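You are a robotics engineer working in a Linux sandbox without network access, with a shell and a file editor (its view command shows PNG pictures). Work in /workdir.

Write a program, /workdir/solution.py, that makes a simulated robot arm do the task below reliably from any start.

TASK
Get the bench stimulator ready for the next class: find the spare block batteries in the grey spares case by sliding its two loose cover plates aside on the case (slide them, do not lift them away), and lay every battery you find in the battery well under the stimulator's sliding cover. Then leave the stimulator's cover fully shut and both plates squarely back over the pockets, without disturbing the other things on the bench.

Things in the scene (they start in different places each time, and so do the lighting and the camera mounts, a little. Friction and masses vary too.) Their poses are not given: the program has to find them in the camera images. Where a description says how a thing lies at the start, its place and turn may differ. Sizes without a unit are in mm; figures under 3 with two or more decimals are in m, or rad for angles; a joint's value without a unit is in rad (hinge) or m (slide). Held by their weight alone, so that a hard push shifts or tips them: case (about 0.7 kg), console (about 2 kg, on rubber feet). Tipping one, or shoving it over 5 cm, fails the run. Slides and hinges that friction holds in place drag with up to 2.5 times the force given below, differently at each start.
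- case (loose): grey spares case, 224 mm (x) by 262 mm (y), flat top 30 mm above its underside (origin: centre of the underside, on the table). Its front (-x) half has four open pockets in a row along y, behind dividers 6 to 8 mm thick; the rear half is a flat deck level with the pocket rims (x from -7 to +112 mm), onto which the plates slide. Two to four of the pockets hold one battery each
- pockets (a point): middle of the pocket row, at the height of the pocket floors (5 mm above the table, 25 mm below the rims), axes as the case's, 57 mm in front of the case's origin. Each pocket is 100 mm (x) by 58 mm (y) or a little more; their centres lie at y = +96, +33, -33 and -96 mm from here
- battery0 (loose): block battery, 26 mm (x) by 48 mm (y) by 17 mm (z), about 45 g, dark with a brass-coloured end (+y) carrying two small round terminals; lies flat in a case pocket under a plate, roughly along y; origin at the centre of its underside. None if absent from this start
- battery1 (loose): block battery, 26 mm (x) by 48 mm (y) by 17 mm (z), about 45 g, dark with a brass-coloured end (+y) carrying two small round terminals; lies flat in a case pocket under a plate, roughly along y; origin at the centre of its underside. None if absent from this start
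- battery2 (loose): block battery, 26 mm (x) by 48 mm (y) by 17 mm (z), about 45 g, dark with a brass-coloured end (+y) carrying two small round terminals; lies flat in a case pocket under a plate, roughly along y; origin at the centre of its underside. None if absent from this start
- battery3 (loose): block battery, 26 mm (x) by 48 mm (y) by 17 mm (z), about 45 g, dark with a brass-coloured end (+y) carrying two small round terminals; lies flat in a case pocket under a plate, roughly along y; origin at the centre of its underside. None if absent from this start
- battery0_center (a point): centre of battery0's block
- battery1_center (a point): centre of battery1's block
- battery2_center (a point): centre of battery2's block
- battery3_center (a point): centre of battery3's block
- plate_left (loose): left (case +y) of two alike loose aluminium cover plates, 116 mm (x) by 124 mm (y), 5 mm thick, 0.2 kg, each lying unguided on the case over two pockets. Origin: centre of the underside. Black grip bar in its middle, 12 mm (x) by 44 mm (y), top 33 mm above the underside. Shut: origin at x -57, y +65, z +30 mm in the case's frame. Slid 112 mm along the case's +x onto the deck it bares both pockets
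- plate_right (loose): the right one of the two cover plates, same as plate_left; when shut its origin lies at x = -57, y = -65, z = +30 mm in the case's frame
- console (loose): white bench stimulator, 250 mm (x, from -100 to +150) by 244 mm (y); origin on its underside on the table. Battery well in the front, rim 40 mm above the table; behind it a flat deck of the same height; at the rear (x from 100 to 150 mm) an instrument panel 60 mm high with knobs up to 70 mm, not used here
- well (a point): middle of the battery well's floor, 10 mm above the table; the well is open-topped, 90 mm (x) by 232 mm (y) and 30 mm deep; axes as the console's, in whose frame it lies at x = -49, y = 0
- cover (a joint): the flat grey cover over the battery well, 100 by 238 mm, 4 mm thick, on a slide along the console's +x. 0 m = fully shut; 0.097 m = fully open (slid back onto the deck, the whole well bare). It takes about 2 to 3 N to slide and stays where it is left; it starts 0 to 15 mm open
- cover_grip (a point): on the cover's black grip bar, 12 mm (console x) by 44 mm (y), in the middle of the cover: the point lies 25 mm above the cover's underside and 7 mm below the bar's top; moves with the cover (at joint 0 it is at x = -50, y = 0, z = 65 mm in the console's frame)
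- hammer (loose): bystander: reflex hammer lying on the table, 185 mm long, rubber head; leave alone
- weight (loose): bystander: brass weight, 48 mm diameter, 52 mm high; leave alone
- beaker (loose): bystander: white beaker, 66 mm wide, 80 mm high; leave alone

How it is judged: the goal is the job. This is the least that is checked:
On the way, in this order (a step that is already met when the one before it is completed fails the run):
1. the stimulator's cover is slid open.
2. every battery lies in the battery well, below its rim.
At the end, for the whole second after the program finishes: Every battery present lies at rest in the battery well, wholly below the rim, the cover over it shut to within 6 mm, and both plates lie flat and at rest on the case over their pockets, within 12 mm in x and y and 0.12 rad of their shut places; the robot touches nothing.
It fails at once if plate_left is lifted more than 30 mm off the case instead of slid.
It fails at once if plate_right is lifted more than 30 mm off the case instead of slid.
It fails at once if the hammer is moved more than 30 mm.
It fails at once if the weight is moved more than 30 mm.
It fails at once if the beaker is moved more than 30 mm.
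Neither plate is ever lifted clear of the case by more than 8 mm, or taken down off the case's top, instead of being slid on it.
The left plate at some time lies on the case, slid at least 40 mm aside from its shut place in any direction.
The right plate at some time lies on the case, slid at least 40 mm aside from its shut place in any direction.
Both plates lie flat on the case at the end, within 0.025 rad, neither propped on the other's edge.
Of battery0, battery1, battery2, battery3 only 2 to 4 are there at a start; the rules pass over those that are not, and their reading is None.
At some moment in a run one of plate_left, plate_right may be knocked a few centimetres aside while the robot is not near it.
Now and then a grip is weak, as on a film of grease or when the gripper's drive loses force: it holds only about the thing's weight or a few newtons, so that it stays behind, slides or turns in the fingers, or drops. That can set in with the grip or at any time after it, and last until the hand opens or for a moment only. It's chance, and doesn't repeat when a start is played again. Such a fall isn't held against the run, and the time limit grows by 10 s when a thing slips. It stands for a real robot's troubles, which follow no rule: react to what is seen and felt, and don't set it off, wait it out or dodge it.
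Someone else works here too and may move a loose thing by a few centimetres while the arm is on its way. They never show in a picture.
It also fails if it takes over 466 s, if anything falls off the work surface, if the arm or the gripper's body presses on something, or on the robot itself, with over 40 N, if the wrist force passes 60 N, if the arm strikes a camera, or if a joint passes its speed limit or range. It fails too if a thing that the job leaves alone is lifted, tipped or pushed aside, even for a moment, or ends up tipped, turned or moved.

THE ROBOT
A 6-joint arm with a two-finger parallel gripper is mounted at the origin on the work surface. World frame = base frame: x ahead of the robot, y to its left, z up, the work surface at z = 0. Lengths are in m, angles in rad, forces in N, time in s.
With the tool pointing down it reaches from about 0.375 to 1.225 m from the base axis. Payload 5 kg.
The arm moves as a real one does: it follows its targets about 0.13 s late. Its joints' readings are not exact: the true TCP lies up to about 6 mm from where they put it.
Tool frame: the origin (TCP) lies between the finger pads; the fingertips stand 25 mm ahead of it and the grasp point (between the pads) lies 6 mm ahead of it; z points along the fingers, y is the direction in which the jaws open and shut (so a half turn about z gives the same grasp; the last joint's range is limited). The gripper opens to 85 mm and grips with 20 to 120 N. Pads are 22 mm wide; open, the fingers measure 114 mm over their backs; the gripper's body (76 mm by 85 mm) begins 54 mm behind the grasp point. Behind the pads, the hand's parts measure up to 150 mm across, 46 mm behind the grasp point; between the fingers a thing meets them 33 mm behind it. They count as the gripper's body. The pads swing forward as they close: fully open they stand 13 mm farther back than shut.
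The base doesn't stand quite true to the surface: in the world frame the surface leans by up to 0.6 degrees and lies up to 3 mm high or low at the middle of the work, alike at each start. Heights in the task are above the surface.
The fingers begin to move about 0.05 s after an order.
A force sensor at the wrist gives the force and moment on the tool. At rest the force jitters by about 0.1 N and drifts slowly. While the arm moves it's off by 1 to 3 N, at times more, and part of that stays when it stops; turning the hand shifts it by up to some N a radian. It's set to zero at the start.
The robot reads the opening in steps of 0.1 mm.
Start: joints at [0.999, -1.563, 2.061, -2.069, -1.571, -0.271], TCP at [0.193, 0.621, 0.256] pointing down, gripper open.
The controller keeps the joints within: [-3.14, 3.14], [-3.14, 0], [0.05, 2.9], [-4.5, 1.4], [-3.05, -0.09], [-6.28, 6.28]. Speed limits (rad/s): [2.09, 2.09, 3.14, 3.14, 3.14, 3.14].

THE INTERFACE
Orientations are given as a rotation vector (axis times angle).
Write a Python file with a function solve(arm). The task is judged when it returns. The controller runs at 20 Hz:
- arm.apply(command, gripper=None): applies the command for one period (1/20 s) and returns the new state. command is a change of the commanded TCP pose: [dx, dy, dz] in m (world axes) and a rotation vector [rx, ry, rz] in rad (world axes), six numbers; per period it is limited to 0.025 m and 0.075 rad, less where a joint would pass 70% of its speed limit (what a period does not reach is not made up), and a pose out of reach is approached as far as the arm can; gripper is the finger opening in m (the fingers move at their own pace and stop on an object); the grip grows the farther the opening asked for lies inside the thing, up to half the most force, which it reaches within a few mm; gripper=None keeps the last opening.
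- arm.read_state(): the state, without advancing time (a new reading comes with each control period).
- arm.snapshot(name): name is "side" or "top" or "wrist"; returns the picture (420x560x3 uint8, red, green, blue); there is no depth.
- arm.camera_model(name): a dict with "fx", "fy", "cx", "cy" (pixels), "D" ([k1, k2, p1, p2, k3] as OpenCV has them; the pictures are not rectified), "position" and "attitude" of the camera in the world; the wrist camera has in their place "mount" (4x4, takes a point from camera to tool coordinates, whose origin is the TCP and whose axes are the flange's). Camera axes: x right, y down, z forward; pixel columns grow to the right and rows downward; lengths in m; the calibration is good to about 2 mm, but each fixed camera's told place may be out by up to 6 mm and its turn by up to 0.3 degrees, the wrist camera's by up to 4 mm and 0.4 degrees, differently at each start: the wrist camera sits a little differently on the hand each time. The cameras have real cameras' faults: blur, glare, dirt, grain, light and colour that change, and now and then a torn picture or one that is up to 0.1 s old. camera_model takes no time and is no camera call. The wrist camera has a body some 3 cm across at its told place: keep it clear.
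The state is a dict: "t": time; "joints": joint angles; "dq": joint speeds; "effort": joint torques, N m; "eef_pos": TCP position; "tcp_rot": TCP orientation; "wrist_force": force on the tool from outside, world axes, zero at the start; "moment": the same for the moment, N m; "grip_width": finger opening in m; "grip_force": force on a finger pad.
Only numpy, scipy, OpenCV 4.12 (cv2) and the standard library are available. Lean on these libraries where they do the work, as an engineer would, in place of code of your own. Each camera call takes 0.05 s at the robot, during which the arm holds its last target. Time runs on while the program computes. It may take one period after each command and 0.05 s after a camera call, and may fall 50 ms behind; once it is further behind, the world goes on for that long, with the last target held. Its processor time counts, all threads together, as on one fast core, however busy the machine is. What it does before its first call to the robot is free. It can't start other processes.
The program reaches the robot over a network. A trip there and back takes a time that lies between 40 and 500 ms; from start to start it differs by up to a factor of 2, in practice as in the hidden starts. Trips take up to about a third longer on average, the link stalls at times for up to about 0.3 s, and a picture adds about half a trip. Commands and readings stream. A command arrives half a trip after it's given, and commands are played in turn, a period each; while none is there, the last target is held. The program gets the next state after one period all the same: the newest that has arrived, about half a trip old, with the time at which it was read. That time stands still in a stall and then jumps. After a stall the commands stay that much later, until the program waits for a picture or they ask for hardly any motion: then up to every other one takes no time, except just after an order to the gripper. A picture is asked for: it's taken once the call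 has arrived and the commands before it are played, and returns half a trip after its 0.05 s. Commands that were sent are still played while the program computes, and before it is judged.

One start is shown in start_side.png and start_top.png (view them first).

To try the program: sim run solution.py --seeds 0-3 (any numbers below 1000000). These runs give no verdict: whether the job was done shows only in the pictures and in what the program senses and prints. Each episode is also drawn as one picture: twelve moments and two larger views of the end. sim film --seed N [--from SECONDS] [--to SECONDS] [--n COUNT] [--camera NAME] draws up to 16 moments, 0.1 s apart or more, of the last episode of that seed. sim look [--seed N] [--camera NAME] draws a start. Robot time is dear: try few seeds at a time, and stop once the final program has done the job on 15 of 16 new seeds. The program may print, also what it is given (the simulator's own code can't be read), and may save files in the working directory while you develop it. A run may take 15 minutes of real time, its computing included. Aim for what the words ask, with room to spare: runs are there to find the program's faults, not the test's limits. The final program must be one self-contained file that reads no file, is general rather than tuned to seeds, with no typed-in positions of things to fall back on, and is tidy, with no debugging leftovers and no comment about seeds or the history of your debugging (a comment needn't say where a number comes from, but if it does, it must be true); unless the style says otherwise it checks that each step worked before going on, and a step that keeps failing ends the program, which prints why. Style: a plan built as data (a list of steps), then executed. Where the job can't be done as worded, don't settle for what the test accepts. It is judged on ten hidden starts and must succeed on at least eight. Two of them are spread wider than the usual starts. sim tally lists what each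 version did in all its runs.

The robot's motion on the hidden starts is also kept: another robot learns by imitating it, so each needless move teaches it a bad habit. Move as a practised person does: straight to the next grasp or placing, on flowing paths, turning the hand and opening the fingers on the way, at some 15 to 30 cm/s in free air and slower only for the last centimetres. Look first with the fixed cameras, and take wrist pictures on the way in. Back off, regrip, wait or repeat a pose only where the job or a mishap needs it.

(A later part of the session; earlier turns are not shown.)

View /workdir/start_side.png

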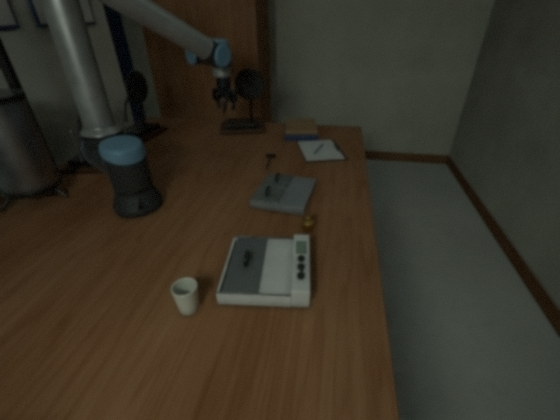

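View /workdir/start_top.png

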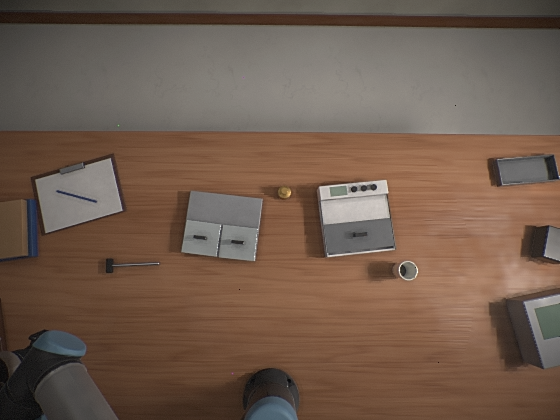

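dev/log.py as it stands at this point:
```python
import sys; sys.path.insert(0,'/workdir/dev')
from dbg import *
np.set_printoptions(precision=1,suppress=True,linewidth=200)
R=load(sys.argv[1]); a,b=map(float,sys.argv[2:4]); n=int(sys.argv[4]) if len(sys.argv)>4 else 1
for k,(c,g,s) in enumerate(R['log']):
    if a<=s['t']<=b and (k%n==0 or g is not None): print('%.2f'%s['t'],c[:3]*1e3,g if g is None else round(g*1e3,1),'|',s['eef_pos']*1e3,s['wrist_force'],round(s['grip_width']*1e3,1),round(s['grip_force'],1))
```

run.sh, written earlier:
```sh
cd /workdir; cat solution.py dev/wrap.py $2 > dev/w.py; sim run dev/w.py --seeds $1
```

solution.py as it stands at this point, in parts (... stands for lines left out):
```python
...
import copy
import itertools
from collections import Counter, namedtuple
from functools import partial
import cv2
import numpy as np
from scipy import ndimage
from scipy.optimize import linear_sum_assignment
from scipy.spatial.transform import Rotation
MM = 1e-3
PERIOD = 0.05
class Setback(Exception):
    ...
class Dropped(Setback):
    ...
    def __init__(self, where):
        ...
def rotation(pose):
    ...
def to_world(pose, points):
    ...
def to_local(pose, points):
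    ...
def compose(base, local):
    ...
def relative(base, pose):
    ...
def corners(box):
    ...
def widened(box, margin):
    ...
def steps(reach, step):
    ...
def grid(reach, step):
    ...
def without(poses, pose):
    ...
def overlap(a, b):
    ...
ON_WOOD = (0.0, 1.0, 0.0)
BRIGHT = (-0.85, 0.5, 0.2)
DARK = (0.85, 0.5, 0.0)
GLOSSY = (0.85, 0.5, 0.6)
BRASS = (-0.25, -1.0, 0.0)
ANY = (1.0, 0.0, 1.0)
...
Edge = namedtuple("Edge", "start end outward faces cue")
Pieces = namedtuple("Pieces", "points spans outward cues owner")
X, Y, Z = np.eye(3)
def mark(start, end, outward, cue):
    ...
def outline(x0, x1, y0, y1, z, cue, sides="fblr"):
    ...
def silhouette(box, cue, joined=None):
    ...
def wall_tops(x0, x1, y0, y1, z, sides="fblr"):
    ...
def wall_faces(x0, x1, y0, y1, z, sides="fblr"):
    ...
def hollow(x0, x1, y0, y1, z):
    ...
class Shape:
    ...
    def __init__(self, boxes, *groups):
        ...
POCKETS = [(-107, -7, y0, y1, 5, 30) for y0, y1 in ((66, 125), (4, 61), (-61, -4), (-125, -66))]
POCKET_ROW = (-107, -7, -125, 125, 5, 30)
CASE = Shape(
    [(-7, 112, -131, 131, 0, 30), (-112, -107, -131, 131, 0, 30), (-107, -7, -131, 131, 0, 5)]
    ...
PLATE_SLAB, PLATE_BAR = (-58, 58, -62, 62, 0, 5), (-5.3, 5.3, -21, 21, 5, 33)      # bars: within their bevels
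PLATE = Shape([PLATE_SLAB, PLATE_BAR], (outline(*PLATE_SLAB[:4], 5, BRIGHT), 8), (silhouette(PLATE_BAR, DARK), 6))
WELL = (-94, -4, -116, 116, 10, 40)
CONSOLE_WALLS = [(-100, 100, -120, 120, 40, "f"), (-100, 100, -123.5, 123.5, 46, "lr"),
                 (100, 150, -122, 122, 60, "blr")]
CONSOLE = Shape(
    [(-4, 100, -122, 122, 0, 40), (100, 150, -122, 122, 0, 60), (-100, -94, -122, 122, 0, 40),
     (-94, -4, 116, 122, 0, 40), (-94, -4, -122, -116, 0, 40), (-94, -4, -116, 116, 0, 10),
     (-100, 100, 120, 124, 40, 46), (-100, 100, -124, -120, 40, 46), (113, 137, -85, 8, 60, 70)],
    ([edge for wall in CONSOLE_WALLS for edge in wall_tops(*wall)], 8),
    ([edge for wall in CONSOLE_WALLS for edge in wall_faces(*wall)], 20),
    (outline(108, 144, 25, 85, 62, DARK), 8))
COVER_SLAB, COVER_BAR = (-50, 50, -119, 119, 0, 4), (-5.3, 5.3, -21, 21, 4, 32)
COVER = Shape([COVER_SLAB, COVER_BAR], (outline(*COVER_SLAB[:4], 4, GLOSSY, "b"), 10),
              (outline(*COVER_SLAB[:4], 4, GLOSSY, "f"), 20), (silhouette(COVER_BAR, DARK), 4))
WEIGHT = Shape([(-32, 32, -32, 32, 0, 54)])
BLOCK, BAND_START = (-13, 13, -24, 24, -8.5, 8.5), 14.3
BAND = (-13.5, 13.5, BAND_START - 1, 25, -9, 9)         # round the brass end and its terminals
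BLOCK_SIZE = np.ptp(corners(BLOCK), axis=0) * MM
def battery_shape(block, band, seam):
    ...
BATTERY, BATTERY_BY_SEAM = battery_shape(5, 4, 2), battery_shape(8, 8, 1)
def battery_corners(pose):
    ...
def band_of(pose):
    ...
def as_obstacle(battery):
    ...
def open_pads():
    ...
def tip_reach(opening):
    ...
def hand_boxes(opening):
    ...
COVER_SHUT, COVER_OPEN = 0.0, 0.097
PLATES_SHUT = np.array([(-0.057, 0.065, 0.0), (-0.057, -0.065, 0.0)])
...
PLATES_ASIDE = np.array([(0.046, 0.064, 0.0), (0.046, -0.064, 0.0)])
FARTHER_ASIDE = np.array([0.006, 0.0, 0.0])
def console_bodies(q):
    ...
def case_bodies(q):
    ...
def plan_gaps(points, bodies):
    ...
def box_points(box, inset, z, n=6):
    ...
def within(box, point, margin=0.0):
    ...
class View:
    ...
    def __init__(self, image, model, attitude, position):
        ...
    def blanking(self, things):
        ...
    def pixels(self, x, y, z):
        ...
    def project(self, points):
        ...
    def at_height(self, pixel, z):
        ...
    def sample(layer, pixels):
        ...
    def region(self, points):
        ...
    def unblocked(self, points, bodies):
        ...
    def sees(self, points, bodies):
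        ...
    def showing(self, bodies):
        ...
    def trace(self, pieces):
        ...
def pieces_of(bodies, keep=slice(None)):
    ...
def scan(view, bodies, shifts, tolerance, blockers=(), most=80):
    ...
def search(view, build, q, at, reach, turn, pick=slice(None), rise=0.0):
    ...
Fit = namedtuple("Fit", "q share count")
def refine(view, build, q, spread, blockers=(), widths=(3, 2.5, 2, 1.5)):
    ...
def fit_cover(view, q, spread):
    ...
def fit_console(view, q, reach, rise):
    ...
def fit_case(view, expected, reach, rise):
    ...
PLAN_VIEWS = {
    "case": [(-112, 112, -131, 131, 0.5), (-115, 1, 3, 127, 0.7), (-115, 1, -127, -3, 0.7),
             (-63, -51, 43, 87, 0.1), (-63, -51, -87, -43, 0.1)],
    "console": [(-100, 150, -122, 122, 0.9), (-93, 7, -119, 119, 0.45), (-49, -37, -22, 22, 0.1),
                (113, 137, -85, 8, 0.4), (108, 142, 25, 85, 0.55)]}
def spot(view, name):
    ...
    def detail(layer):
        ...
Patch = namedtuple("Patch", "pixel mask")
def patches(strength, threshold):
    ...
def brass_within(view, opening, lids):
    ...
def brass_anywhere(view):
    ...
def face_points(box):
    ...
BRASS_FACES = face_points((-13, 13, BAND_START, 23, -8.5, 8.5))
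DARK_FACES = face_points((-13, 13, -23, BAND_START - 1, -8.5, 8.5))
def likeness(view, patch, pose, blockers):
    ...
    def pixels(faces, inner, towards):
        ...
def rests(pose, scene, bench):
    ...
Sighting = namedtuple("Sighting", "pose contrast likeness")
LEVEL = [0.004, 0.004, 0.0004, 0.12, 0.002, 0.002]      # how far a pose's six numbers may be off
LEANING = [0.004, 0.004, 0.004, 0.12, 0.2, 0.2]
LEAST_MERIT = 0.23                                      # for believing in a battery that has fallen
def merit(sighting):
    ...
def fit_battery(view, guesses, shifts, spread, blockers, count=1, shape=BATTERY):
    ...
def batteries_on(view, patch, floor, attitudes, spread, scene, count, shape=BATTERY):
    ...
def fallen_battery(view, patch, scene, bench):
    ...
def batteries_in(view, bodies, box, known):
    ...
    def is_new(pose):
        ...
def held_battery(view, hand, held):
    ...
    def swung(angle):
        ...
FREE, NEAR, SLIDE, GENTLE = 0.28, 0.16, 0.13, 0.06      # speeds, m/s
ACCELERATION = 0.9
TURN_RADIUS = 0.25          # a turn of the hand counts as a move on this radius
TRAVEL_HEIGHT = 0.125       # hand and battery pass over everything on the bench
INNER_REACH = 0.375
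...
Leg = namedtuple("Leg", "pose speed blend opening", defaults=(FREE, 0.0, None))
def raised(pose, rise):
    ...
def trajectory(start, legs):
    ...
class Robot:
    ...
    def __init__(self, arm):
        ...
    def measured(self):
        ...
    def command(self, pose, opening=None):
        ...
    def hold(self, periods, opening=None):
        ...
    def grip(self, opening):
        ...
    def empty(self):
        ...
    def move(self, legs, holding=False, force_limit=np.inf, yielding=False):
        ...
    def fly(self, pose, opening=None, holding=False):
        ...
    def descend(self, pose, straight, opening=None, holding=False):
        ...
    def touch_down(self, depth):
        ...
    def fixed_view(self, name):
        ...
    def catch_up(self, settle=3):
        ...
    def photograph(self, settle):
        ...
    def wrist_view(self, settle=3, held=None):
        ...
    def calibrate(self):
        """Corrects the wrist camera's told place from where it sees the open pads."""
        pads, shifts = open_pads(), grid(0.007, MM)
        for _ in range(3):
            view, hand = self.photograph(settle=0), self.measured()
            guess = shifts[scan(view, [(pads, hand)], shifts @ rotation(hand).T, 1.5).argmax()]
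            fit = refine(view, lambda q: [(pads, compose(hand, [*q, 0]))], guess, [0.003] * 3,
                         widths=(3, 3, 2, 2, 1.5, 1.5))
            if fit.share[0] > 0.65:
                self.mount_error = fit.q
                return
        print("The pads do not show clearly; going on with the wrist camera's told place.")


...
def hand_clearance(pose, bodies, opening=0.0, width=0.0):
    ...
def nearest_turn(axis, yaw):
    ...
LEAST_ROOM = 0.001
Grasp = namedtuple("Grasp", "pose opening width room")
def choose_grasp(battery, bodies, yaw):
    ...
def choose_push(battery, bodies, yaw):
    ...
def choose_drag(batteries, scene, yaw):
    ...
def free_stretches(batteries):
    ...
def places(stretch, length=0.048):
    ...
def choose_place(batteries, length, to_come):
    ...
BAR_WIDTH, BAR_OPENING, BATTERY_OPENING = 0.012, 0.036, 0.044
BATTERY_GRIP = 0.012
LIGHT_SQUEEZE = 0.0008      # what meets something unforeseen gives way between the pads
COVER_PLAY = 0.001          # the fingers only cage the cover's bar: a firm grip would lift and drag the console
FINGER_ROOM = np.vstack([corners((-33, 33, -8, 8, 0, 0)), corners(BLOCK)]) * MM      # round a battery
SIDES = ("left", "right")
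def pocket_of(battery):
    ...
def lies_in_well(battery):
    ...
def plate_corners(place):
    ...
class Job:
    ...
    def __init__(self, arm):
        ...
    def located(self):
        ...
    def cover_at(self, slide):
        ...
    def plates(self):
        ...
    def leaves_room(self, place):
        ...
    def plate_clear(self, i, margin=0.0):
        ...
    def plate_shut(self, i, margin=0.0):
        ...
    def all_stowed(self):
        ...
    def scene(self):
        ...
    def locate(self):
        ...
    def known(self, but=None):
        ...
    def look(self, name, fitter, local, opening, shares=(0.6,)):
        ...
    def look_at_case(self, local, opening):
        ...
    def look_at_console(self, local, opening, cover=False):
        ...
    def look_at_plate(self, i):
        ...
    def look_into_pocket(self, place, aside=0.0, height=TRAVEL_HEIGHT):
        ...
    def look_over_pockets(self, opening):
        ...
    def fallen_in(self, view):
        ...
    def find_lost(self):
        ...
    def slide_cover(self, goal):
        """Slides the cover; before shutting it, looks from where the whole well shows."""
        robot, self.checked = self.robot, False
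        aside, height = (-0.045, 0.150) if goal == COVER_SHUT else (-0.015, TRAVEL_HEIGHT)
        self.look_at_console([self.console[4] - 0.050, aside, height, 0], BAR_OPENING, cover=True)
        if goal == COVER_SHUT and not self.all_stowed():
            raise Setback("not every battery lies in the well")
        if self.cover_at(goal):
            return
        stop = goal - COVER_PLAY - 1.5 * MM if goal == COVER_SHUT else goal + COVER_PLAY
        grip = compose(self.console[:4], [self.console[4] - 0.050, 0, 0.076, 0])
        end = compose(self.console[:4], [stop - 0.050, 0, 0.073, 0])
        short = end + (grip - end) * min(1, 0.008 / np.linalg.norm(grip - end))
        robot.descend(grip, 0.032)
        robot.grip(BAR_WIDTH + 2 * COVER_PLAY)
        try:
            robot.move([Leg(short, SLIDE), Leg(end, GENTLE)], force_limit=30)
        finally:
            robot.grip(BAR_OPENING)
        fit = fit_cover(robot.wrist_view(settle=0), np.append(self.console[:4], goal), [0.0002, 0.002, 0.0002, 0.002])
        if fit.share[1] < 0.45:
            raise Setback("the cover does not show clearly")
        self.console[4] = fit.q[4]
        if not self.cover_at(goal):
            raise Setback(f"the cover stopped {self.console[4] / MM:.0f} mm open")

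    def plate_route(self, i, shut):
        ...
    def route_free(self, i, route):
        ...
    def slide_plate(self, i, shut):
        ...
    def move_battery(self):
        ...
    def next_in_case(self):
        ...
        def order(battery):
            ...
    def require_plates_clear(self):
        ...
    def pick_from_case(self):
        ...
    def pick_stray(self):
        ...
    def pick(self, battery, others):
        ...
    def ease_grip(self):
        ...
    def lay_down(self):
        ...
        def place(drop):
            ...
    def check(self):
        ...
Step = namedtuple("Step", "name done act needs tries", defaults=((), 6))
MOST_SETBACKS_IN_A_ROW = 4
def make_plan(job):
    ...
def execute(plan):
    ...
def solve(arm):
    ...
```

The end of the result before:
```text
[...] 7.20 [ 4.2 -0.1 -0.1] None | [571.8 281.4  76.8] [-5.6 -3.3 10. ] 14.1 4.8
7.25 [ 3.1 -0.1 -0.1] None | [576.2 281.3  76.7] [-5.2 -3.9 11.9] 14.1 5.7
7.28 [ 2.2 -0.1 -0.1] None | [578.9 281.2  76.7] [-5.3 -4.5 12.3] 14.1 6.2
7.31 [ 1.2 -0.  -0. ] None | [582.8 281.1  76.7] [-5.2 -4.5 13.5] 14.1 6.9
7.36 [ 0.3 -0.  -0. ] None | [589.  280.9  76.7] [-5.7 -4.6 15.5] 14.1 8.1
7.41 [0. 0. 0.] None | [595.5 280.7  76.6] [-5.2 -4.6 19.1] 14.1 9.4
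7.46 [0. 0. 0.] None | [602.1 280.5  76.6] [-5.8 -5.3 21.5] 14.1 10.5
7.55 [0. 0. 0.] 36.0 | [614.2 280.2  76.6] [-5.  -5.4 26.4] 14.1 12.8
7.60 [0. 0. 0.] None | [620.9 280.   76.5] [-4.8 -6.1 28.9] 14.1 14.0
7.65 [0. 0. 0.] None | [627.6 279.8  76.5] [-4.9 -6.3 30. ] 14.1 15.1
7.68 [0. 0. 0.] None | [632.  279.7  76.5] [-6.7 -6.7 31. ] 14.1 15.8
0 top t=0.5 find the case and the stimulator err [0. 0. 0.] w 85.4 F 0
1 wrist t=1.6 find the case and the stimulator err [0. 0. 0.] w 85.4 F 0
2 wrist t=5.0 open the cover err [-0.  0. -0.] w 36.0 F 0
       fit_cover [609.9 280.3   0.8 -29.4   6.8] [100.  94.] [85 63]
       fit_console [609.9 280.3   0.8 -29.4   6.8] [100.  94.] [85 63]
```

```bash
cd /workdir && python3 dev/log.py 4211540 3.6 5.75; cat dev/wrap.py dev/rep.py dev/dbg.py; python3 dev/rep.py 4211540 "[1,2]" >/dev/null
```

View /workdir/pics/a.png

```text
3.61 [ 5.8 -5.5 -2. ] None | [394.7 429.2 184.6] [-1.5  1.5  0.6] 36.0 0.0
3.72 [ 4.2 -4.  -1.5] None | [413.6 411.3 177.9] [-1.4  0.2  0.8] 36.0 0.0
3.77 [ 2.6 -2.5 -0.9] None | [423.1 402.3 174.5] [-0.8 -0.6  0.7] 36.0 0.0
3.82 [ 1.2 -1.2 -0.4] None | [432.8 393.2 171. ] [ 0.3 -0.8 -0.8] 36.0 0.0
3.84 [ 0.4 -0.4 -0.1] None | [437.6 388.6 169.3] [ 0.8 -0.6  0.8] 36.0 0.0
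3.89 [ 0. -0. -0.] None | [447.3 379.4 165.9] [ 0.9 -0.1  0.6] 36.0 0.0
3.94 [0. 0. 0.] None | [457.  370.2 162.4] [-0.1 -0.5  0.8] 36.0 0.0
3.99 [0. 0. 0.] None | [466.8 360.9 159. ] [-0.9  0.6  0.6] 36.0 0.0
4.06 [0. 0. 0.] None | [479.7 348.6 154.4] [-0.4  0.1 -0.7] 36.0 0.0
5.25 [ 0.1  0.2 -0.3] None | [562. 270. 125.] [ 0.3  0.  -0. ] 36.0 0.0
5.30 [ 0.3  0.8 -1.1] None | [562. 270. 125.] [ 0.3  0.1 -0. ] 36.0 0.0
5.35 [ 0.7  1.8 -2.5] None | [562. 270. 125.] [ 0.2  0.1 -0.1] 36.0 0.0
5.37 [ 1.2  2.9 -4.2] None | [562. 270. 125.] [0.3 0.1 0. ] 36.0 0.0
5.42 [ 1.3  3.2 -5.8] None | [562. 270. 125.] [ 0.4  0.2 -0.1] 36.0 0.0
5.47 [ 0.9  2.2 -7. ] None | [562. 270. 125.] [ 0.2  0.1 -0.1] 36.0 0.0
5.52 [ 0.2  0.4 -6.7] None | [562. 270. 125.] [ 0.2  0.1 -0.2] 36.0 0.0
5.65 [ 0.   0.  -5.1] None | [562. 270. 125.] [ 0.3  0.1 -0.1] 36.0 0.0
5.70 [ 0.   0.  -3.7] None | [562. 270. 125.] [ 0.2  0.2 -0. ] 36.0 0.0
5.74 [ 0.   0.  -3.1] None | [562. 270. 125.] [ 0.3  0.1 -0.2] 36.0 0.0
5.75 [ 0.  0. -3.] None | [562. 270. 125.] [ 0.2  0.2 -0.1] 36.0 0.0


# ======== development wrapper
import pickle as _pk
np.set_printoptions(precision=1,suppress=True,linewidth=220)
_REC={'pics':[],'log':[],'fits':[]}
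class _Arm:
    def __init__(s,a): s.a=a; s.last=None
    def read_state(s): return s.a.read_state()
    def camera_model(s,n): return s.a.camera_model(n)
    def apply(s,c,gripper=None):
        if _HOOK: c,gripper=_HOOK(s,c,gripper)
        st=s.a.apply(c,gripper=gripper); _REC['log'].append((np.array(c),gripper,st))
        if len(_REC['log'])-_F['l']>5: _flush()
        return st
    def snapshot(s,n):
        im=s.a.snapshot(n); j=_J[0]; _flush()
        _REC['pics'].append(dict(cam=n,im=im,st=s.a.read_state(),cmd=j.robot.pose.copy(),off=j.robot.mount_error.copy(),tag=_TAG[0],fits=[],
             known=([compose(j.case[:4],b) for b in j.in_case]+[compose(j.console[:4],b) for b in j.in_well]),case=None if j.case is None else j.case.copy(),console=None if j.console is None else j.console.copy())); return im
_F={'p':0,'l':0,'f':None}
def _flush():
    if _F['f'] is None:
        key=int(abs(_J[0].robot.cameras['top']['position'][0])*1e7); print('key',key)
        _F['f']=open('/workdir/data/r_%d.pkl'%key,'wb'); _pk.dump(_J[0].robot.cameras,_F['f'])
    _pk.dump((_REC['pics'][_F['p']:],_REC['log'][_F['l']:]),_F['f']); _F['f'].flush(); _F['p']=len(_REC['pics']); _F['l']=len(_REC['log'])
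_J=[None]; _TAG=['']; _HOOK=None
def _spy(name):
    f=globals()[name]
    def g(view,*a,**k):
        r=f(view,*a,**k)
        if r is not None: _REC['pics'][-1]['fits'].append((name,tuple(r)))
        return r
    globals()[name]=g
for _n in('fit_case','fit_console','fit_cover','held_battery','fallen_battery'):
    if _n in globals(): _spy(_n)
_bo=batteries_on
def batteries_on(view,pixel,floor,att,*a):
    r=_bo(view,pixel,floor,att,*a)
    if len(att)<30: _REC['pics'][-1]['fits'].append(('battery_at',tuple(max(r,key=merit))))
    return r
_mp=make_plan
def make_plan(job):
    _J[0]=job
    def w(st):
        def act():
            _TAG[0]=st.name; _REC.setdefault('steps',[]).append((job.robot.state['t'],st.name)); st.act()
        return st._replace(act=act)
    return [w(s) for s in _mp(job)]
_solve=solve
def solve(arm):
    a=_Arm(arm)
    try: _solve(a)
    finally:
        j=_J[0]; _flush()
        print('cover',round(j.console[4]*1e3,1),'plates',(j.plates()-PLATES_SHUT).ravel()*1e3,'well',[[int(x) for x in (b[:4]*1e3).round()] for b in j.in_well])
_print=print
def print(*a): _print('%.1f'%(_J[0].robot.state['t'] if _J[0] else 0),*a)
import sys; sys.path.insert(0,'/workdir/dev')
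from dbg import *
R=load(sys.argv[1]); ms=R['ms']; ims=[]
sel=eval(sys.argv[2]) if len(sys.argv)>2 else None
for i,p in enumerate(R['pics']):
    st=p['st']; b=[]
    print(i,p['cam'],'t=%.1f'%st['t'],p['tag'],'err',(st['eef_pos']-p['cmd'][:3])*1e3,'w %.1f F %.0f'%(st['grip_width']*1e3,st['grip_force']))
    for n,res in p['fits']:
        q=res[0]
        if q is None: print('      ',n,None); continue
        print('      ',n,q*1e3,*[x if np.asarray(x).dtype.kind in 'ib' else np.round(np.array(x)*100) for x in res[1:]])
        if n=='held_battery': q=compose(p['cmd'],q)
        b+=case_bodies(q) if n=='fit_case' else console_bodies(q) if n in('fit_console','fit_cover') else [(BATTERY,q)]
    if p['cam']=='wrist' and i>1 and (sel is None or i in sel):
        v=wrist(p['im'],ms['wrist'],st,p['off']); k=1 if sel is None else 2
        im=draw(v,b,k,f'{i} '+p['tag'])
        ims.append(im[:370,130:560] if sel is None else im[:740,260:1120])
mosaic(ims,4 if sel is None else 2,'/workdir/pics/a.png')
import sys,pickle,glob,time; sys.path.insert(0,'/workdir')
import solution as S
from solution import *
np.set_printoptions(precision=1,suppress=True,linewidth=220)
def fixed(im,m): return View(im,m,Rotation.from_rotvec(m['attitude']).as_matrix(),m['position'])
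def wrist(im,m,st,off=(0,0,0),mask=True):
    R=Rotation.from_rotvec(st['tcp_rot']).as_matrix(); M=m['mount']; pose=np.append(st['eef_pos'],np.arctan2(R[1,1],R[0,1]))
    v=View(im,m,R@M[:3,:3],to_world(pose,-np.array(off))+R@M[:3,3]); v.hand=pose
    if mask: v=v.blanking([to_world(pose,corners(b)) for b in hand_boxes(st['grip_width'])])
    return v
def calib(im,m,st):
    v=wrist(im,m,st,mask=False); P=open_pads(); sh=grid(.007,.001)
    b=lambda q:[(P,compose(v.hand,[*q,0]))]
    q=sh[scan(v,b([0,0,0]),to_world(v.hand*[0,0,0,1],sh),1.5).argmax()]
    return refine(v,b,q,[.003]*3,widths=(3,3,2,2,1.5,1.5))
def draw(v,bodies,k=2,tag=''):
    im=v.image[...,::-1].copy()
    im=cv2.convertScaleAbs(im,alpha=min(2.5,235/np.percentile(im,97)))
    im[v.free==0]=im[v.free==0]//2+np.uint8([60,0,0])
    im=cv2.resize(im,None,fx=k,fy=k,interpolation=cv2.INTER_CUBIC)
    if bodies:
      keep=v.showing(bodies)&v.unblocked(pieces_of(bodies).points,[b for b in bodies if len(b[0].boxes)])
      pc=pieces_of(bodies,keep); uv,half,n=v.trace(pc)
      f=lambda a:tuple(np.int32(np.clip(((a+.5)*k-.5),-9999,9999)*16).tolist())
      for p,h,o in zip(uv,half,pc.owner): cv2.line(im,f(p-h*.5),f(p+h*.5),(255,0,255) if bodies[o][0] is BATTERY else [(0,220,0),(0,0,255),(255,160,0)][o%3],1,16,4)
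    cv2.putText(im,tag,(int(175*k),20),0,.55,(0,255,255),1,16)
    return im
def mosaic(ims,n,path):
    ims=list(ims)
    while len(ims)%n: ims.append(ims[0]*0)
    cv2.imwrite(path,np.vstack([np.hstack(ims[i:i+n]) for i in range(0,len(ims),n)]))

def load(key):
    f=open(key if '/' in str(key) else f'/workdir/data/r_{key}.pkl','rb'); R=pickle.load(f)
    if 'pics' in R: return R
    R={'ms':R,'pics':[],'log':[]}
    while True:
        try: p,l=pickle.load(f)
        except Exception: return R
        R['pics']+=p; R['log']+=l
```

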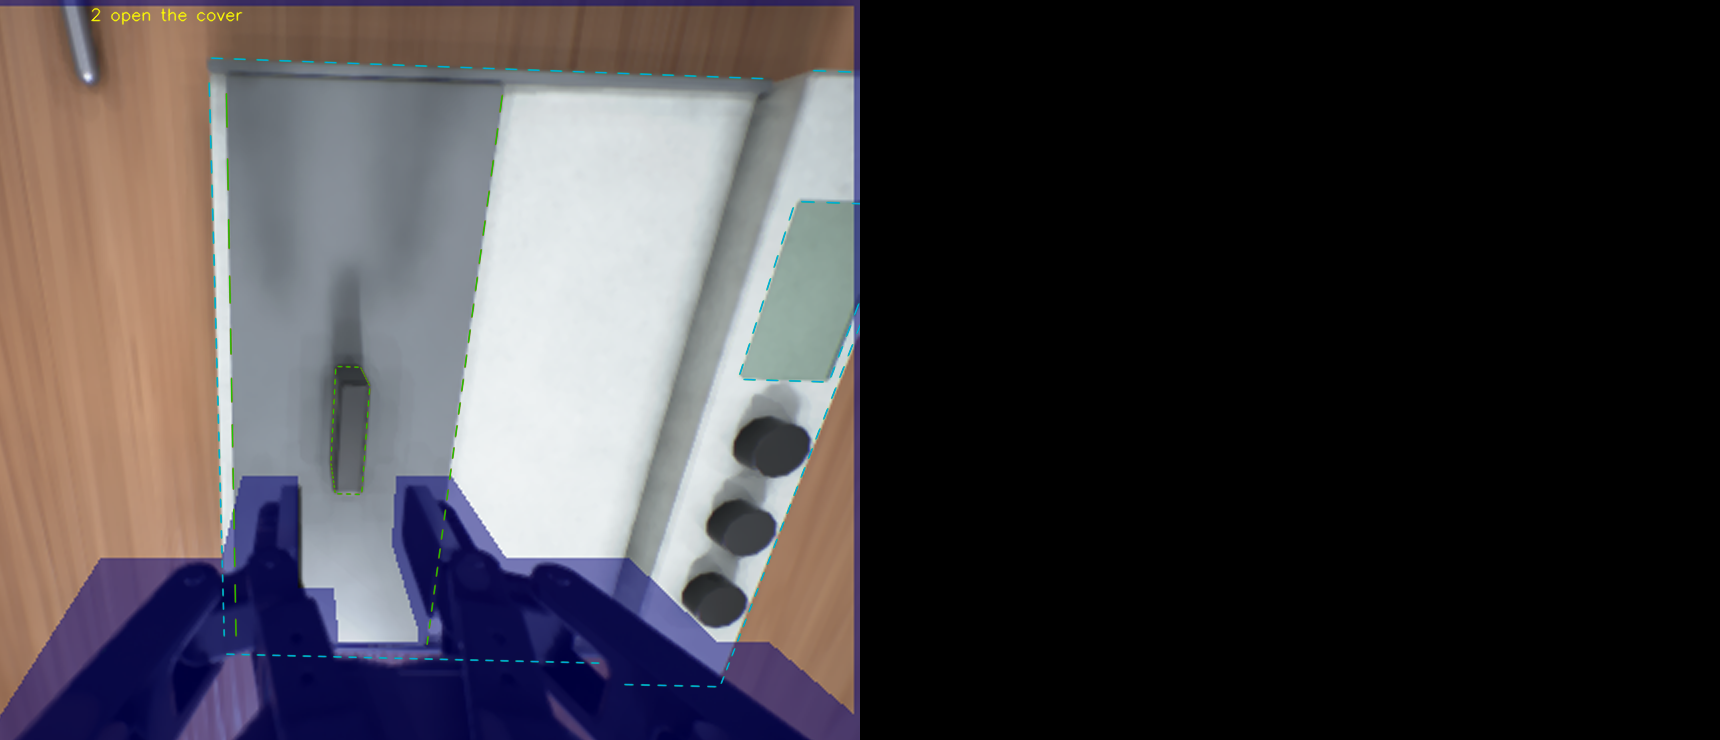

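```bash
cd /workdir && cat > dev/t30.py <<'E'
import sys,os; sys.path.insert(0,'/workdir/dev')
from dbg import *
rows=[]
for f in sorted(glob.glob('/workdir/data/r_*.pkl'),key=os.path.getmtime):
    try: R=load(f)
    except Exception as e: continue
    P=R['pics']
    if len(P)<3 or 'off' not in P[2]: continue
    p=[x for x in P if x['cam']=='wrist'][0]
    fit=calib(p['im'],R['ms']['wrist'],p['st'])
    con=[r[0] for x in P for n,r in x['fits'] if n=='fit_console']; case=[r[0] for x in P for n,r in x['fits'] if n=='fit_case']
    F=np.array([s['wrist_force'] for c,g,s in R['log'] if s['t']<10])
    print(f[-12:-4],'mount',R['ms']['wrist']['mount'][:3,3]*1e3,'off',P[2]['off']*1e3,fit.share*100,'con z',np.array([c[2] for c in con[:6]])*1e3,'case z',np.array([c[2] for c in case[:2]])*1e3,'Fz',F[:,2].max().round(1))
R=load(4211540); p=R['pics'][1]; fit=calib(p['im'],R['ms']['wrist'],p['st']); v=wrist(p['im'],R['ms']['wrist'],p['st'],mask=False)
im=draw(v,[(open_pads(),compose(v.hand,[*fit.q,0]))],3)
cv2.imwrite('/workdir/pics/a.png',im[600:1260,400:1680])
print(R['ms']['wrist'])
E
python3 dev/t30.py; sim film --seed 115 --from 6.5 --to 7.9 --n 4 --camera wrist
```

View /workdir/pics/a.png

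```text
_4564713 mount [  85.7  -18.2 -117.2] off [-1.9 -1.6 -2.5] [100.] con z [-0.3  3.   3.8  3.4  3.1] case z [0.3 7.6] Fz 4.1
_4392581 mount [  85.7  -18.2 -117.2] off [0.3 2.1 1.4] [100.] con z [0.4 7.5 8.1 8.2 8.2 8.2] case z [-0.   4.8] Fz 4.2
_4539531 mount [  85.7  -18.2 -117.2] off [2.6 0.6 1.1] [100.] con z [0.2 6.4 5.7 6.6 6.6 6.3] case z [-0.2  3.4] Fz 2.9
_4508236 mount [  85.7  -18.2 -117.2] off [ 1.5 -1.  -0.2] [100.] con z [0.3 6.1 6.6 6.5 6.5] case z [-0.3  3.2] Fz 4.1
_4270849 mount [  85.7  -18.2 -117.2] off [-3.   1.5  1.6] [96.1] con z [3.4 3.8 4. ] case z [8.5 7.8] Fz 6.0
_4305771 mount [  85.7  -18.2 -117.2] off [-0.1 -1.3  1.4] [100.] con z [6.4 5.9 7.  6.6 6.2 6.3] case z [3.1 4.3] Fz 4.5
_4403216 mount [  85.7  -18.2 -117.2] off [ 1.  -1.8  1.5] [94.1] con z [7.  7.9 8.3 8.2 8.  7.7] case z [4.6 5. ] Fz 5.8
_4520399 mount [  85.7  -18.2 -117.2] off [0.8 1.1 0.9] [96.1] con z [6.2 6.2 6.8 6.5 6.4 6. ] case z [2.5 3.4] Fz 4.6
_4532411 mount [  85.7  -18.2 -117.2] off [-1.6 -0.5 -0.9] [98.] con z [7.9 7.5 8.  8.2 8.2 8.1] case z [2.7 3.1] Fz 3.5
_4576833 mount [  85.7  -18.2 -117.2] off [-0.2  3.1  1.9] [98.] con z [3.6 2.9 4.3 3.3 3.5 3.1] case z [5.6 6.3] Fz 3.7
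_4241777 mount [  85.7  -18.2 -117.2] off [ 1.1 -0.6 -1.9] [96.1] con z [6.8 6.5 7.1 6.7 6.1 5.9] case z [4.  4.2] Fz 5.4
_4424102 mount [  85.7  -18.2 -117.2] off [0.9 0.1 2.7] [98.] con z [4.1 3.6 4.7 4.  3.8 4.1] case z [7.5 7.9] Fz 5.8
_4515110 mount [  85.7  -18.2 -117.2] off [0.7 2.1 0.4] [98.] con z [3.4 2.9 4.  3.6 3.6 3.1] case z [6.8 7.6] Fz 3.1
_4416858 mount [  85.7  -18.2 -117.2] off [-2.4  4.  -1.9] [96.1] con z [5.8 6.3 5.6 6.7] case z [3.6 4.1] Fz 5.1
_4306010 mount [  85.7  -18.2 -117.2] off [ 2.9  1.  -1.9] [98.] con z [6.7 7.2 7.1 7.1 6.9 6.4] case z [4.2 5.2] Fz 5.3
_4272203 mount [  85.7  -18.2 -117.2] off [-1.8 -0.9 -0.2] [100.] con z [2.2 2.3 2.2 2.  1.8 3.2] case z [5.5 6. ] Fz 4.2
_4561944 mount [  85.7  -18.2 -117.2] off [-0.4 -2.6 -0.2] [96.1] con z [4.2 4.8 4.5 4.3 4.1 5.2] case z [6.7 7.4] Fz 2.9
_4556312 mount [  85.7  -18.2 -117.2] off [ 1.  -1.1  0.9] [96.1] con z [3.3 4.  3.3 3.2 4.3] case z [8.  8.5] Fz 4.7
_4332175 mount [  85.7  -18.2 -117.2] off [ 0.7 -1.6 -2. ] [100.] con z [4.  4.6 4.2 4.2 3.7 5.3] case z [6.1 6.6] Fz 5.3
_4513760 mount [  85.7  -18.2 -117.2] off [-1.3  2.4 -2.5] [94.1] con z [4.1 3.4 4.9 3.5 3.9] case z [7.  6.7] Fz 4.5
_4453246 mount [  85.7  -18.2 -117.2] off [0.  1.  0.9] [98.] con z [6.5 6.9 6.2 6.3 7.1] case z [3.9 4.9] Fz 4.4
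_4314111 mount [  85.7  -18.2 -117.2] off [ 3.3  2.6 -0.2] [98.] con z [7.8 8.7 8.2 8.  7.1] case z [3.6 3.6] Fz 4.8
_4211540 mount [  85.7  -18.2 -117.2] off [-2.8  6.7  1.3] [78.4] con z [0.8] case z [] Fz 31.0
{'fx': 234.42999999999998, 'fy': 251.22999999999996, 'cx': 279.60499999999996, 'cy': 207.855, 'D': array([0., 0., 0., 0., 0.]), 'mount': array([[-0. , -0.9, -0.3,  0.1],
       [ 1. , -0. ,  0. , -0. ],
       [-0. , -0.3,  0.9, -0.1],
       [ 0. ,  0. ,  0. ,  1. ]])}
picture: /workdir/pics/part_24_115.png
```

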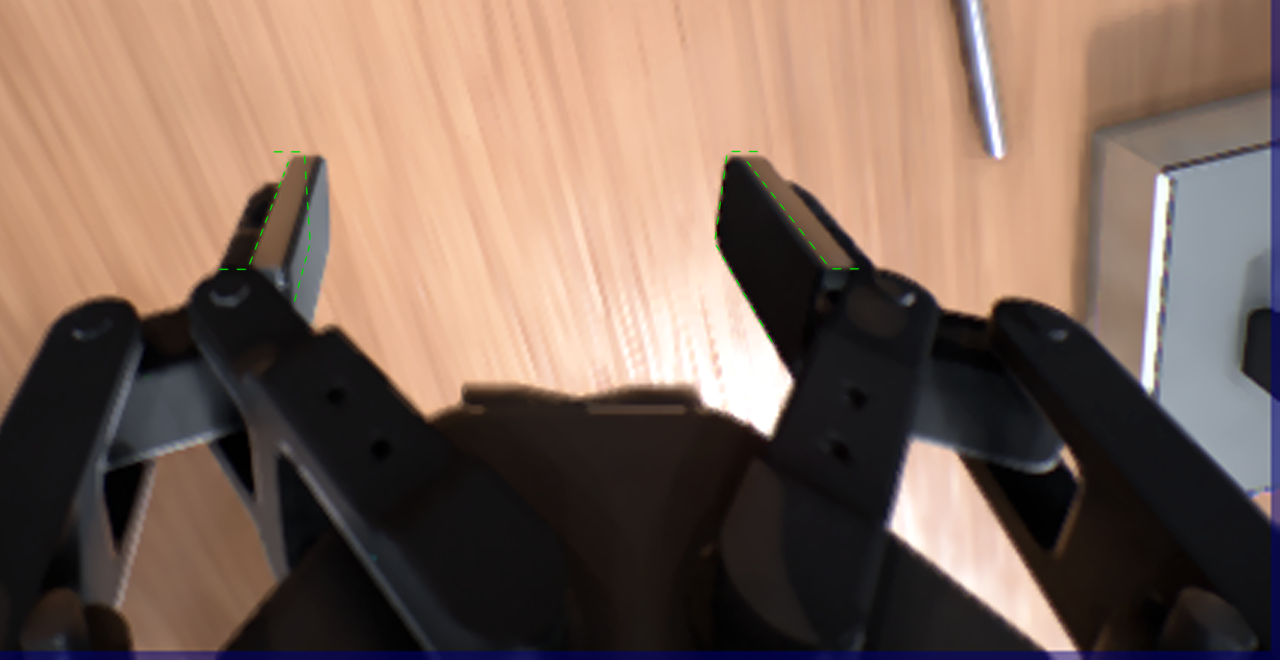

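```bash
cd /workdir && cp solution.py dev/v18.py && cat > dev/t31.py <<'E'
import sys,os; sys.path.insert(0,'/workdir/dev')
from dbg import *
def cal(v):
    pads, shifts = open_pads(), grid(0.007, MM); hand=v.hand; fits=[]
    for z in steps(0.006,0.002):
        layer=shifts+z*Z
        sc=scan(v, [(pads, hand)], layer @ rotation(hand).T, 1.5)
        f=refine(v, lambda q: [(pads, compose(hand, [*q, 0]))], layer[sc.argmax()], [0.003] * 3, widths=(3, 3, 2, 2, 1.5, 1.5))
        fits.append((f,sc.max(),scan(v,[(pads,compose(hand,[*f.q,0]))],np.zeros((1,3)),1.5)[0]))
    return fits
for f in sorted(glob.glob('/workdir/data/r_*.pkl'),key=os.path.getmtime):
    try: R=load(f)
    except Exception as e: continue
    P=R['pics']
    p=[x for x in P if x['cam']=='wrist'][0]
    v=wrist(p['im'],R['ms']['wrist'],p['st'],mask=False)
    old=calib(p['im'],R['ms']['wrist'],p['st']); t=time.process_time(); fits=cal(v); t=time.process_time()-t
    b=max(fits,key=lambda f:(f[0].share[0],f[2]))
    print(f[-12:-4],'old',old.q*1e3,old.share*100,'new',b[0].q*1e3,b[0].share*100,'| shares',np.array([f[0].share[0] for f in fits]).__mul__(100).round(),'coarse',np.array([f[1] for f in fits]).__mul__(100).round(),'z',np.array([f[0].q[2] for f in fits])*1e3,'%.2f'%t)
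E
python3 dev/t31.py; ls data | head -80; sim film --seed 114 --from 0.2 --to 9 --n 16 --camera wrist
```

```text
_4564713 old [-1.9 -1.6 -2.5] [100.] new [-1.9 -1.6 -2.5] [100.] | shares [ 98.  98.  98. 100. 100.  78.  78.] coarse [63. 72. 74. 70. 59. 61. 60.] z [-2.6 -2.6 -2.5 -2.5 -2.4  4.3  4.4] 0.05
_4392581 old [0.3 2.1 1.4] [100.] new [0.3 2.1 1.6] [100.] | shares [100. 100. 100. 100. 100.  98.  98.] coarse [42. 46. 53. 62. 64. 59. 50.] z [1.1 1.2 1.3 1.4 1.6 1.7 1.7] 0.04
_4539531 old [2.6 0.6 1.1] [100.] new [2.6 0.6 1.1] [100.] | shares [100. 100. 100. 100. 100. 100.  76.] coarse [51. 54. 65. 73. 73. 67. 56.] z [1.  1.  1.1 1.1 1.2 1.2 7.8] 0.04
_4508236 old [ 1.5 -1.  -0.2] [100.] new [ 1.5 -1.  -0.3] [100.] | shares [100. 100. 100. 100. 100. 100.  78.] coarse [41. 47. 55. 59. 55. 45. 48.] z [-0.4 -0.4 -0.3 -0.2 -0.1 -0.1  5.6] 0.04
_4270849 old [-3.   1.5  1.6] [96.1] new [-3.   1.5  1.6] [98.] | shares [59. 98. 98. 96. 96. 96. 96.] coarse [50. 55. 66. 74. 76. 73. 63.] z [-5.6  1.5  1.6  1.6  1.7  1.8  1.9] 0.04
_4305771 old [-0.1 -1.3  1.4] [100.] new [-0.1 -1.3  1.4] [100.] | shares [100. 100. 100. 100. 100. 100. 100.] coarse [46. 50. 60. 69. 71. 63. 54.] z [1.3 1.3 1.4 1.4 1.5 1.6 1.6] 0.04
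_4403216 old [ 1.  -1.8  1.5] [94.1] new [ 1.  -1.8  1.5] [94.1] | shares [94. 94. 94. 94. 94. 94. 94.] coarse [25. 28. 31. 38. 40. 36. 31.] z [1.3 1.3 1.4 1.5 1.5 1.6 1.7] 0.04
_4520399 old [0.8 1.1 0.9] [96.1] new [0.8 1.1 1. ] [96.1] | shares [75. 75. 96. 96. 96. 96. 76.] coarse [46. 52. 59. 65. 65. 57. 55.] z [-1.9 -1.7  0.8  0.9  0.9  1.   6.8] 0.04
_4532411 old [-1.6 -0.5 -0.9] [98.] new [-1.6 -0.5 -1. ] [98.] | shares [98. 98. 98. 98. 98. 78. 80.] coarse [40. 48. 54. 56. 49. 41. 45.] z [-1.1 -1.1 -1.  -0.9 -0.8  6.   6.1] 0.04
_4576833 old [-0.2  3.1  1.9] [98.] new [-0.2  3.1  2.1] [98.] | shares [76. 76. 76. 98. 98. 98. 78.] coarse [44. 48. 55. 62. 67. 62. 51.] z [-0.5 -0.4 -0.3  1.9  2.   2.1  8.3] 0.04
_4241777 old [ 1.1 -0.6 -1.9] [96.1] new [ 1.1 -0.6 -2. ] [96.1] | shares [80. 96. 96. 96. 96. 80. 80.] coarse [49. 58. 63. 60. 50. 52. 51.] z [-4.5 -2.  -1.9 -1.9 -1.8  4.8  5. ] 0.04
_4424102 old [0.9 0.1 2.7] [98.] new [0.9 0.1 2.8] [100.] | shares [ 59.  96.  98.  98.  98.  98. 100.] coarse [48. 49. 55. 64. 74. 72. 62.] z [-3.6  2.6  2.7  2.7  2.8  2.8  2.8] 0.04
_4515110 old [0.7 2.1 0.4] [98.] new [0.7 2.1 0.5] [98.] | shares [76. 98. 98. 98. 98. 98. 82.] coarse [49. 55. 65. 72. 67. 58. 58.] z [-2.   0.4  0.4  0.4  0.5  0.5  7.4] 0.04
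_4416858 old [-2.4  4.  -1.9] [96.1] new [-2.4  4.  -1.8] [96.1] | shares [96. 96. 96. 96. 96. 96. 96.] coarse [58. 66. 72. 69. 60. 55. 52.] z [-2.3 -2.2 -2.1 -1.9 -1.8 -1.8 -1.7] 0.04
_4306010 old [ 2.9  1.  -1.9] [98.] new [ 2.9  1.  -1.9] [98.] | shares [78. 98. 98. 98. 98. 86. 86.] coarse [54. 62. 66. 63. 52. 56. 58.] z [-4.5 -2.  -1.9 -1.9 -1.8  5.   5.1] 0.04
_4272203 old [-1.8 -0.9 -0.2] [100.] new [-1.8 -1.  -0.3] [100.] | shares [100. 100. 100. 100. 100. 100.  73.] coarse [51. 59. 68. 72. 66. 55. 53.] z [-0.3 -0.3 -0.2 -0.2 -0.1 -0.   5.5] 0.04
_4561944 old [-0.4 -2.6 -0.2] [96.1] new [-0.4 -2.6 -0.1] [98.] | shares [96. 96. 96. 96. 98. 96. 71.] coarse [29. 33. 40. 43. 38. 32. 32.] z [-0.4 -0.4 -0.3 -0.2 -0.1 -0.1  5.9] 0.04
_4556312 old [ 1.  -1.1  0.9] [96.1] new [ 1.  -1.   1.2] [96.1] | shares [73. 73. 96. 96. 96. 96. 96.] coarse [46. 51. 58. 65. 66. 61. 56.] z [-1.8 -1.6  0.9  0.9  1.   1.2  1.7] 0.05
_4332175 old [ 0.7 -1.6 -2. ] [100.] new [ 0.8 -1.6 -2.2] [100.] | shares [100. 100. 100. 100. 100.  80.  75.] coarse [66. 74. 76. 70. 60. 60. 58.] z [-2.3 -2.2 -2.1 -2.  -1.9  2.3  5.6] 0.04
_4513760 old [-1.3  2.4 -2.5] [94.1] new [-1.3  2.4 -2.5] [96.1] | shares [96. 96. 96. 94. 71. 71. 73.] coarse [41. 46. 47. 41. 36. 37. 32.] z [-2.7 -2.6 -2.5 -2.5  3.6  3.8  4.2] 0.04
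_4453246 old [0.  1.  0.9] [98.] new [0.  1.  0.9] [98.] | shares [76. 76. 98. 98. 98. 98. 80.] coarse [47. 53. 64. 70. 70. 62. 56.] z [-1.7 -1.6  0.8  0.9  1.   1.   7.5] 0.04
_4314111 old [ 3.3  2.6 -0.2] [98.] new [ 3.3  2.6 -0.1] [98.] | shares [76. 76. 98. 98. 98. 98. 76.] coarse [50. 56. 64. 68. 63. 53. 57.] z [-2.7 -2.5 -0.3 -0.2 -0.1 -0.1  7. ] 0.04
_4211540 old [-2.8  6.7  1.3] [78.4] new [ 0.4  2.  -5. ] [100.] | shares [100. 100. 100.  78.  78.  78.  84.] coarse [72. 73. 64. 60. 61. 57. 51.] z [-5.  -5.  -4.9  1.3  1.4  2.3  2.4] 0.04
old
p0_4371810.pkl
p1_4196680.pkl
p1_4371810.pkl
p2_4310956.pkl
p2_4441250.pkl
r_4211540.pkl
r_4241777.pkl
r_4270849.pkl
r_4272203.pkl
r_4305771.pkl
r_4306010.pkl
r_4314111.pkl
r_4332175.pkl
r_4392581.pkl
r_4403216.pkl
r_4416858.pkl
r_4424102.pkl
r_4453246.pkl
r_4508236.pkl
r_4513760.pkl
r_4515110.pkl
r_4520399.pkl
r_4532411.pkl
r_4539531.pkl
r_4556312.pkl
r_4561944.pkl
r_4564713.pkl
r_4576833.pkl
side
top
wr
picture: /workdir/pics/part_25_114.png
```

```bash
cd /workdir && python3 - <<'E'
s=open('solution.py').read()
old=s[s.index('        pads, shifts = open_pads(), grid(0.007, MM)\n'):s.index('        print("The pads do not show clearly')]
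new='''        pads, layers = open_pads(), [grid(0.007, MM) + z * Z for z in steps(0.006, 0.002)]
        for _ in range(3):
            view, hand = self.photograph(settle=0), self.measured()
            guesses = [shifts[scan(view, [(pads, hand)], shifts @ rotation(hand).T, 1.5).argmax()] for shifts in layers]
            fit = max((refine(view, lambda q: [(pads, compose(hand, [*q, 0]))], guess, [0.003] * 3,
                              widths=(3, 3, 2, 2, 1.5, 1.5)) for guess in guesses), key=lambda fit: fit.share[0])
            if fit.share[0] > 0.88:
                self.mount_error = fit.q
                return
'''
s=s.replace(old,new)
s=s.replace('[self.console[4] - 0.050, 0, 0.076, 0]','[self.console[4] - 0.050, 0, 0.079, 0]').replace('[stop - 0.050, 0, 0.073, 0]','[stop - 0.050, 0, 0.076, 0]').replace('robot.descend(grip, 0.032)','robot.descend(grip, 0.029)')
open('solution.py','w').write(s)
E
diff dev/v18.py solution.py; awk 'length>120' solution.py; bash dev/run.sh 114-115
```

```text
871c871
<         pads, shifts = open_pads(), grid(0.007, MM)
---
>         pads, layers = open_pads(), [grid(0.007, MM) + z * Z for z in steps(0.006, 0.002)]
874,877c874,877
<             guess = shifts[scan(view, [(pads, hand)], shifts @ rotation(hand).T, 1.5).argmax()]
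<             fit = refine(view, lambda q: [(pads, compose(hand, [*q, 0]))], guess, [0.003] * 3,
<                          widths=(3, 3, 2, 2, 1.5, 1.5))
<             if fit.share[0] > 0.65:
---
>             guesses = [shifts[scan(view, [(pads, hand)], shifts @ rotation(hand).T, 1.5).argmax()] for shifts in layers]
>             fit = max((refine(view, lambda q: [(pads, compose(hand, [*q, 0]))], guess, [0.003] * 3,
>                               widths=(3, 3, 2, 2, 1.5, 1.5)) for guess in guesses), key=lambda fit: fit.share[0])
>             if fit.share[0] > 0.88:
1215,1216c1215,1216
<         grip = compose(self.console[:4], [self.console[4] - 0.050, 0, 0.076, 0])
<         end = compose(self.console[:4], [stop - 0.050, 0, 0.073, 0])
---
>         grip = compose(self.console[:4], [self.console[4] - 0.050, 0, 0.079, 0])
>         end = compose(self.console[:4], [stop - 0.050, 0, 0.076, 0])
1218c1218
<         robot.descend(grip, 0.032)
---
>         robot.descend(grip, 0.029)
seed 114: ran (60.46 s, 2.85 s of it while the program computed)
  peaks (forces smoothed over 0.04 s; joint_speed as a share of its limit): {'wrist_N': 10.38, 'joint_speed': 0.26}; upsets: ['plate_left knocked at 8.6 s']
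  printed:
    0.0 key 4565189
    58.7 Done: 2 batteries in the well, the cover and both plates shut.
    58.7 cover -0.1 plates [-1.   0.7  8.6  0.1  0.   8.6] well [[-50, 61, 18, 3], [-50, -17, 18, 11]]
seed 115: ran (82.19 s, 3.62 s of it while the program computed)
  peaks (forces smoothed over 0.04 s; joint_speed as a share of its limit): {'wrist_N': 12.41, 'joint_speed': 0.29}; upsets: ['plate_left knocked at 33.1 s']
  printed:
    0.0 key 4211540
    35.4 Setback in 'lay the batteries in the well': a plate is in the way.
    80.4 Done: 3 batteries in the well, the cover and both plates shut.
    80.4 cover 0.5 plates [-0.7  0.3  6.5  0.5  0.9  4.9] well [[-50, 71, 18, -12], [-51, 3, 18, 17], [-50, -68, 18, 36]]
seed 114 drawn, picture: /workdir/pics/film_61_114.png
seed 115 drawn, picture: /workdir/pics/film_61_115.png
2 run
```

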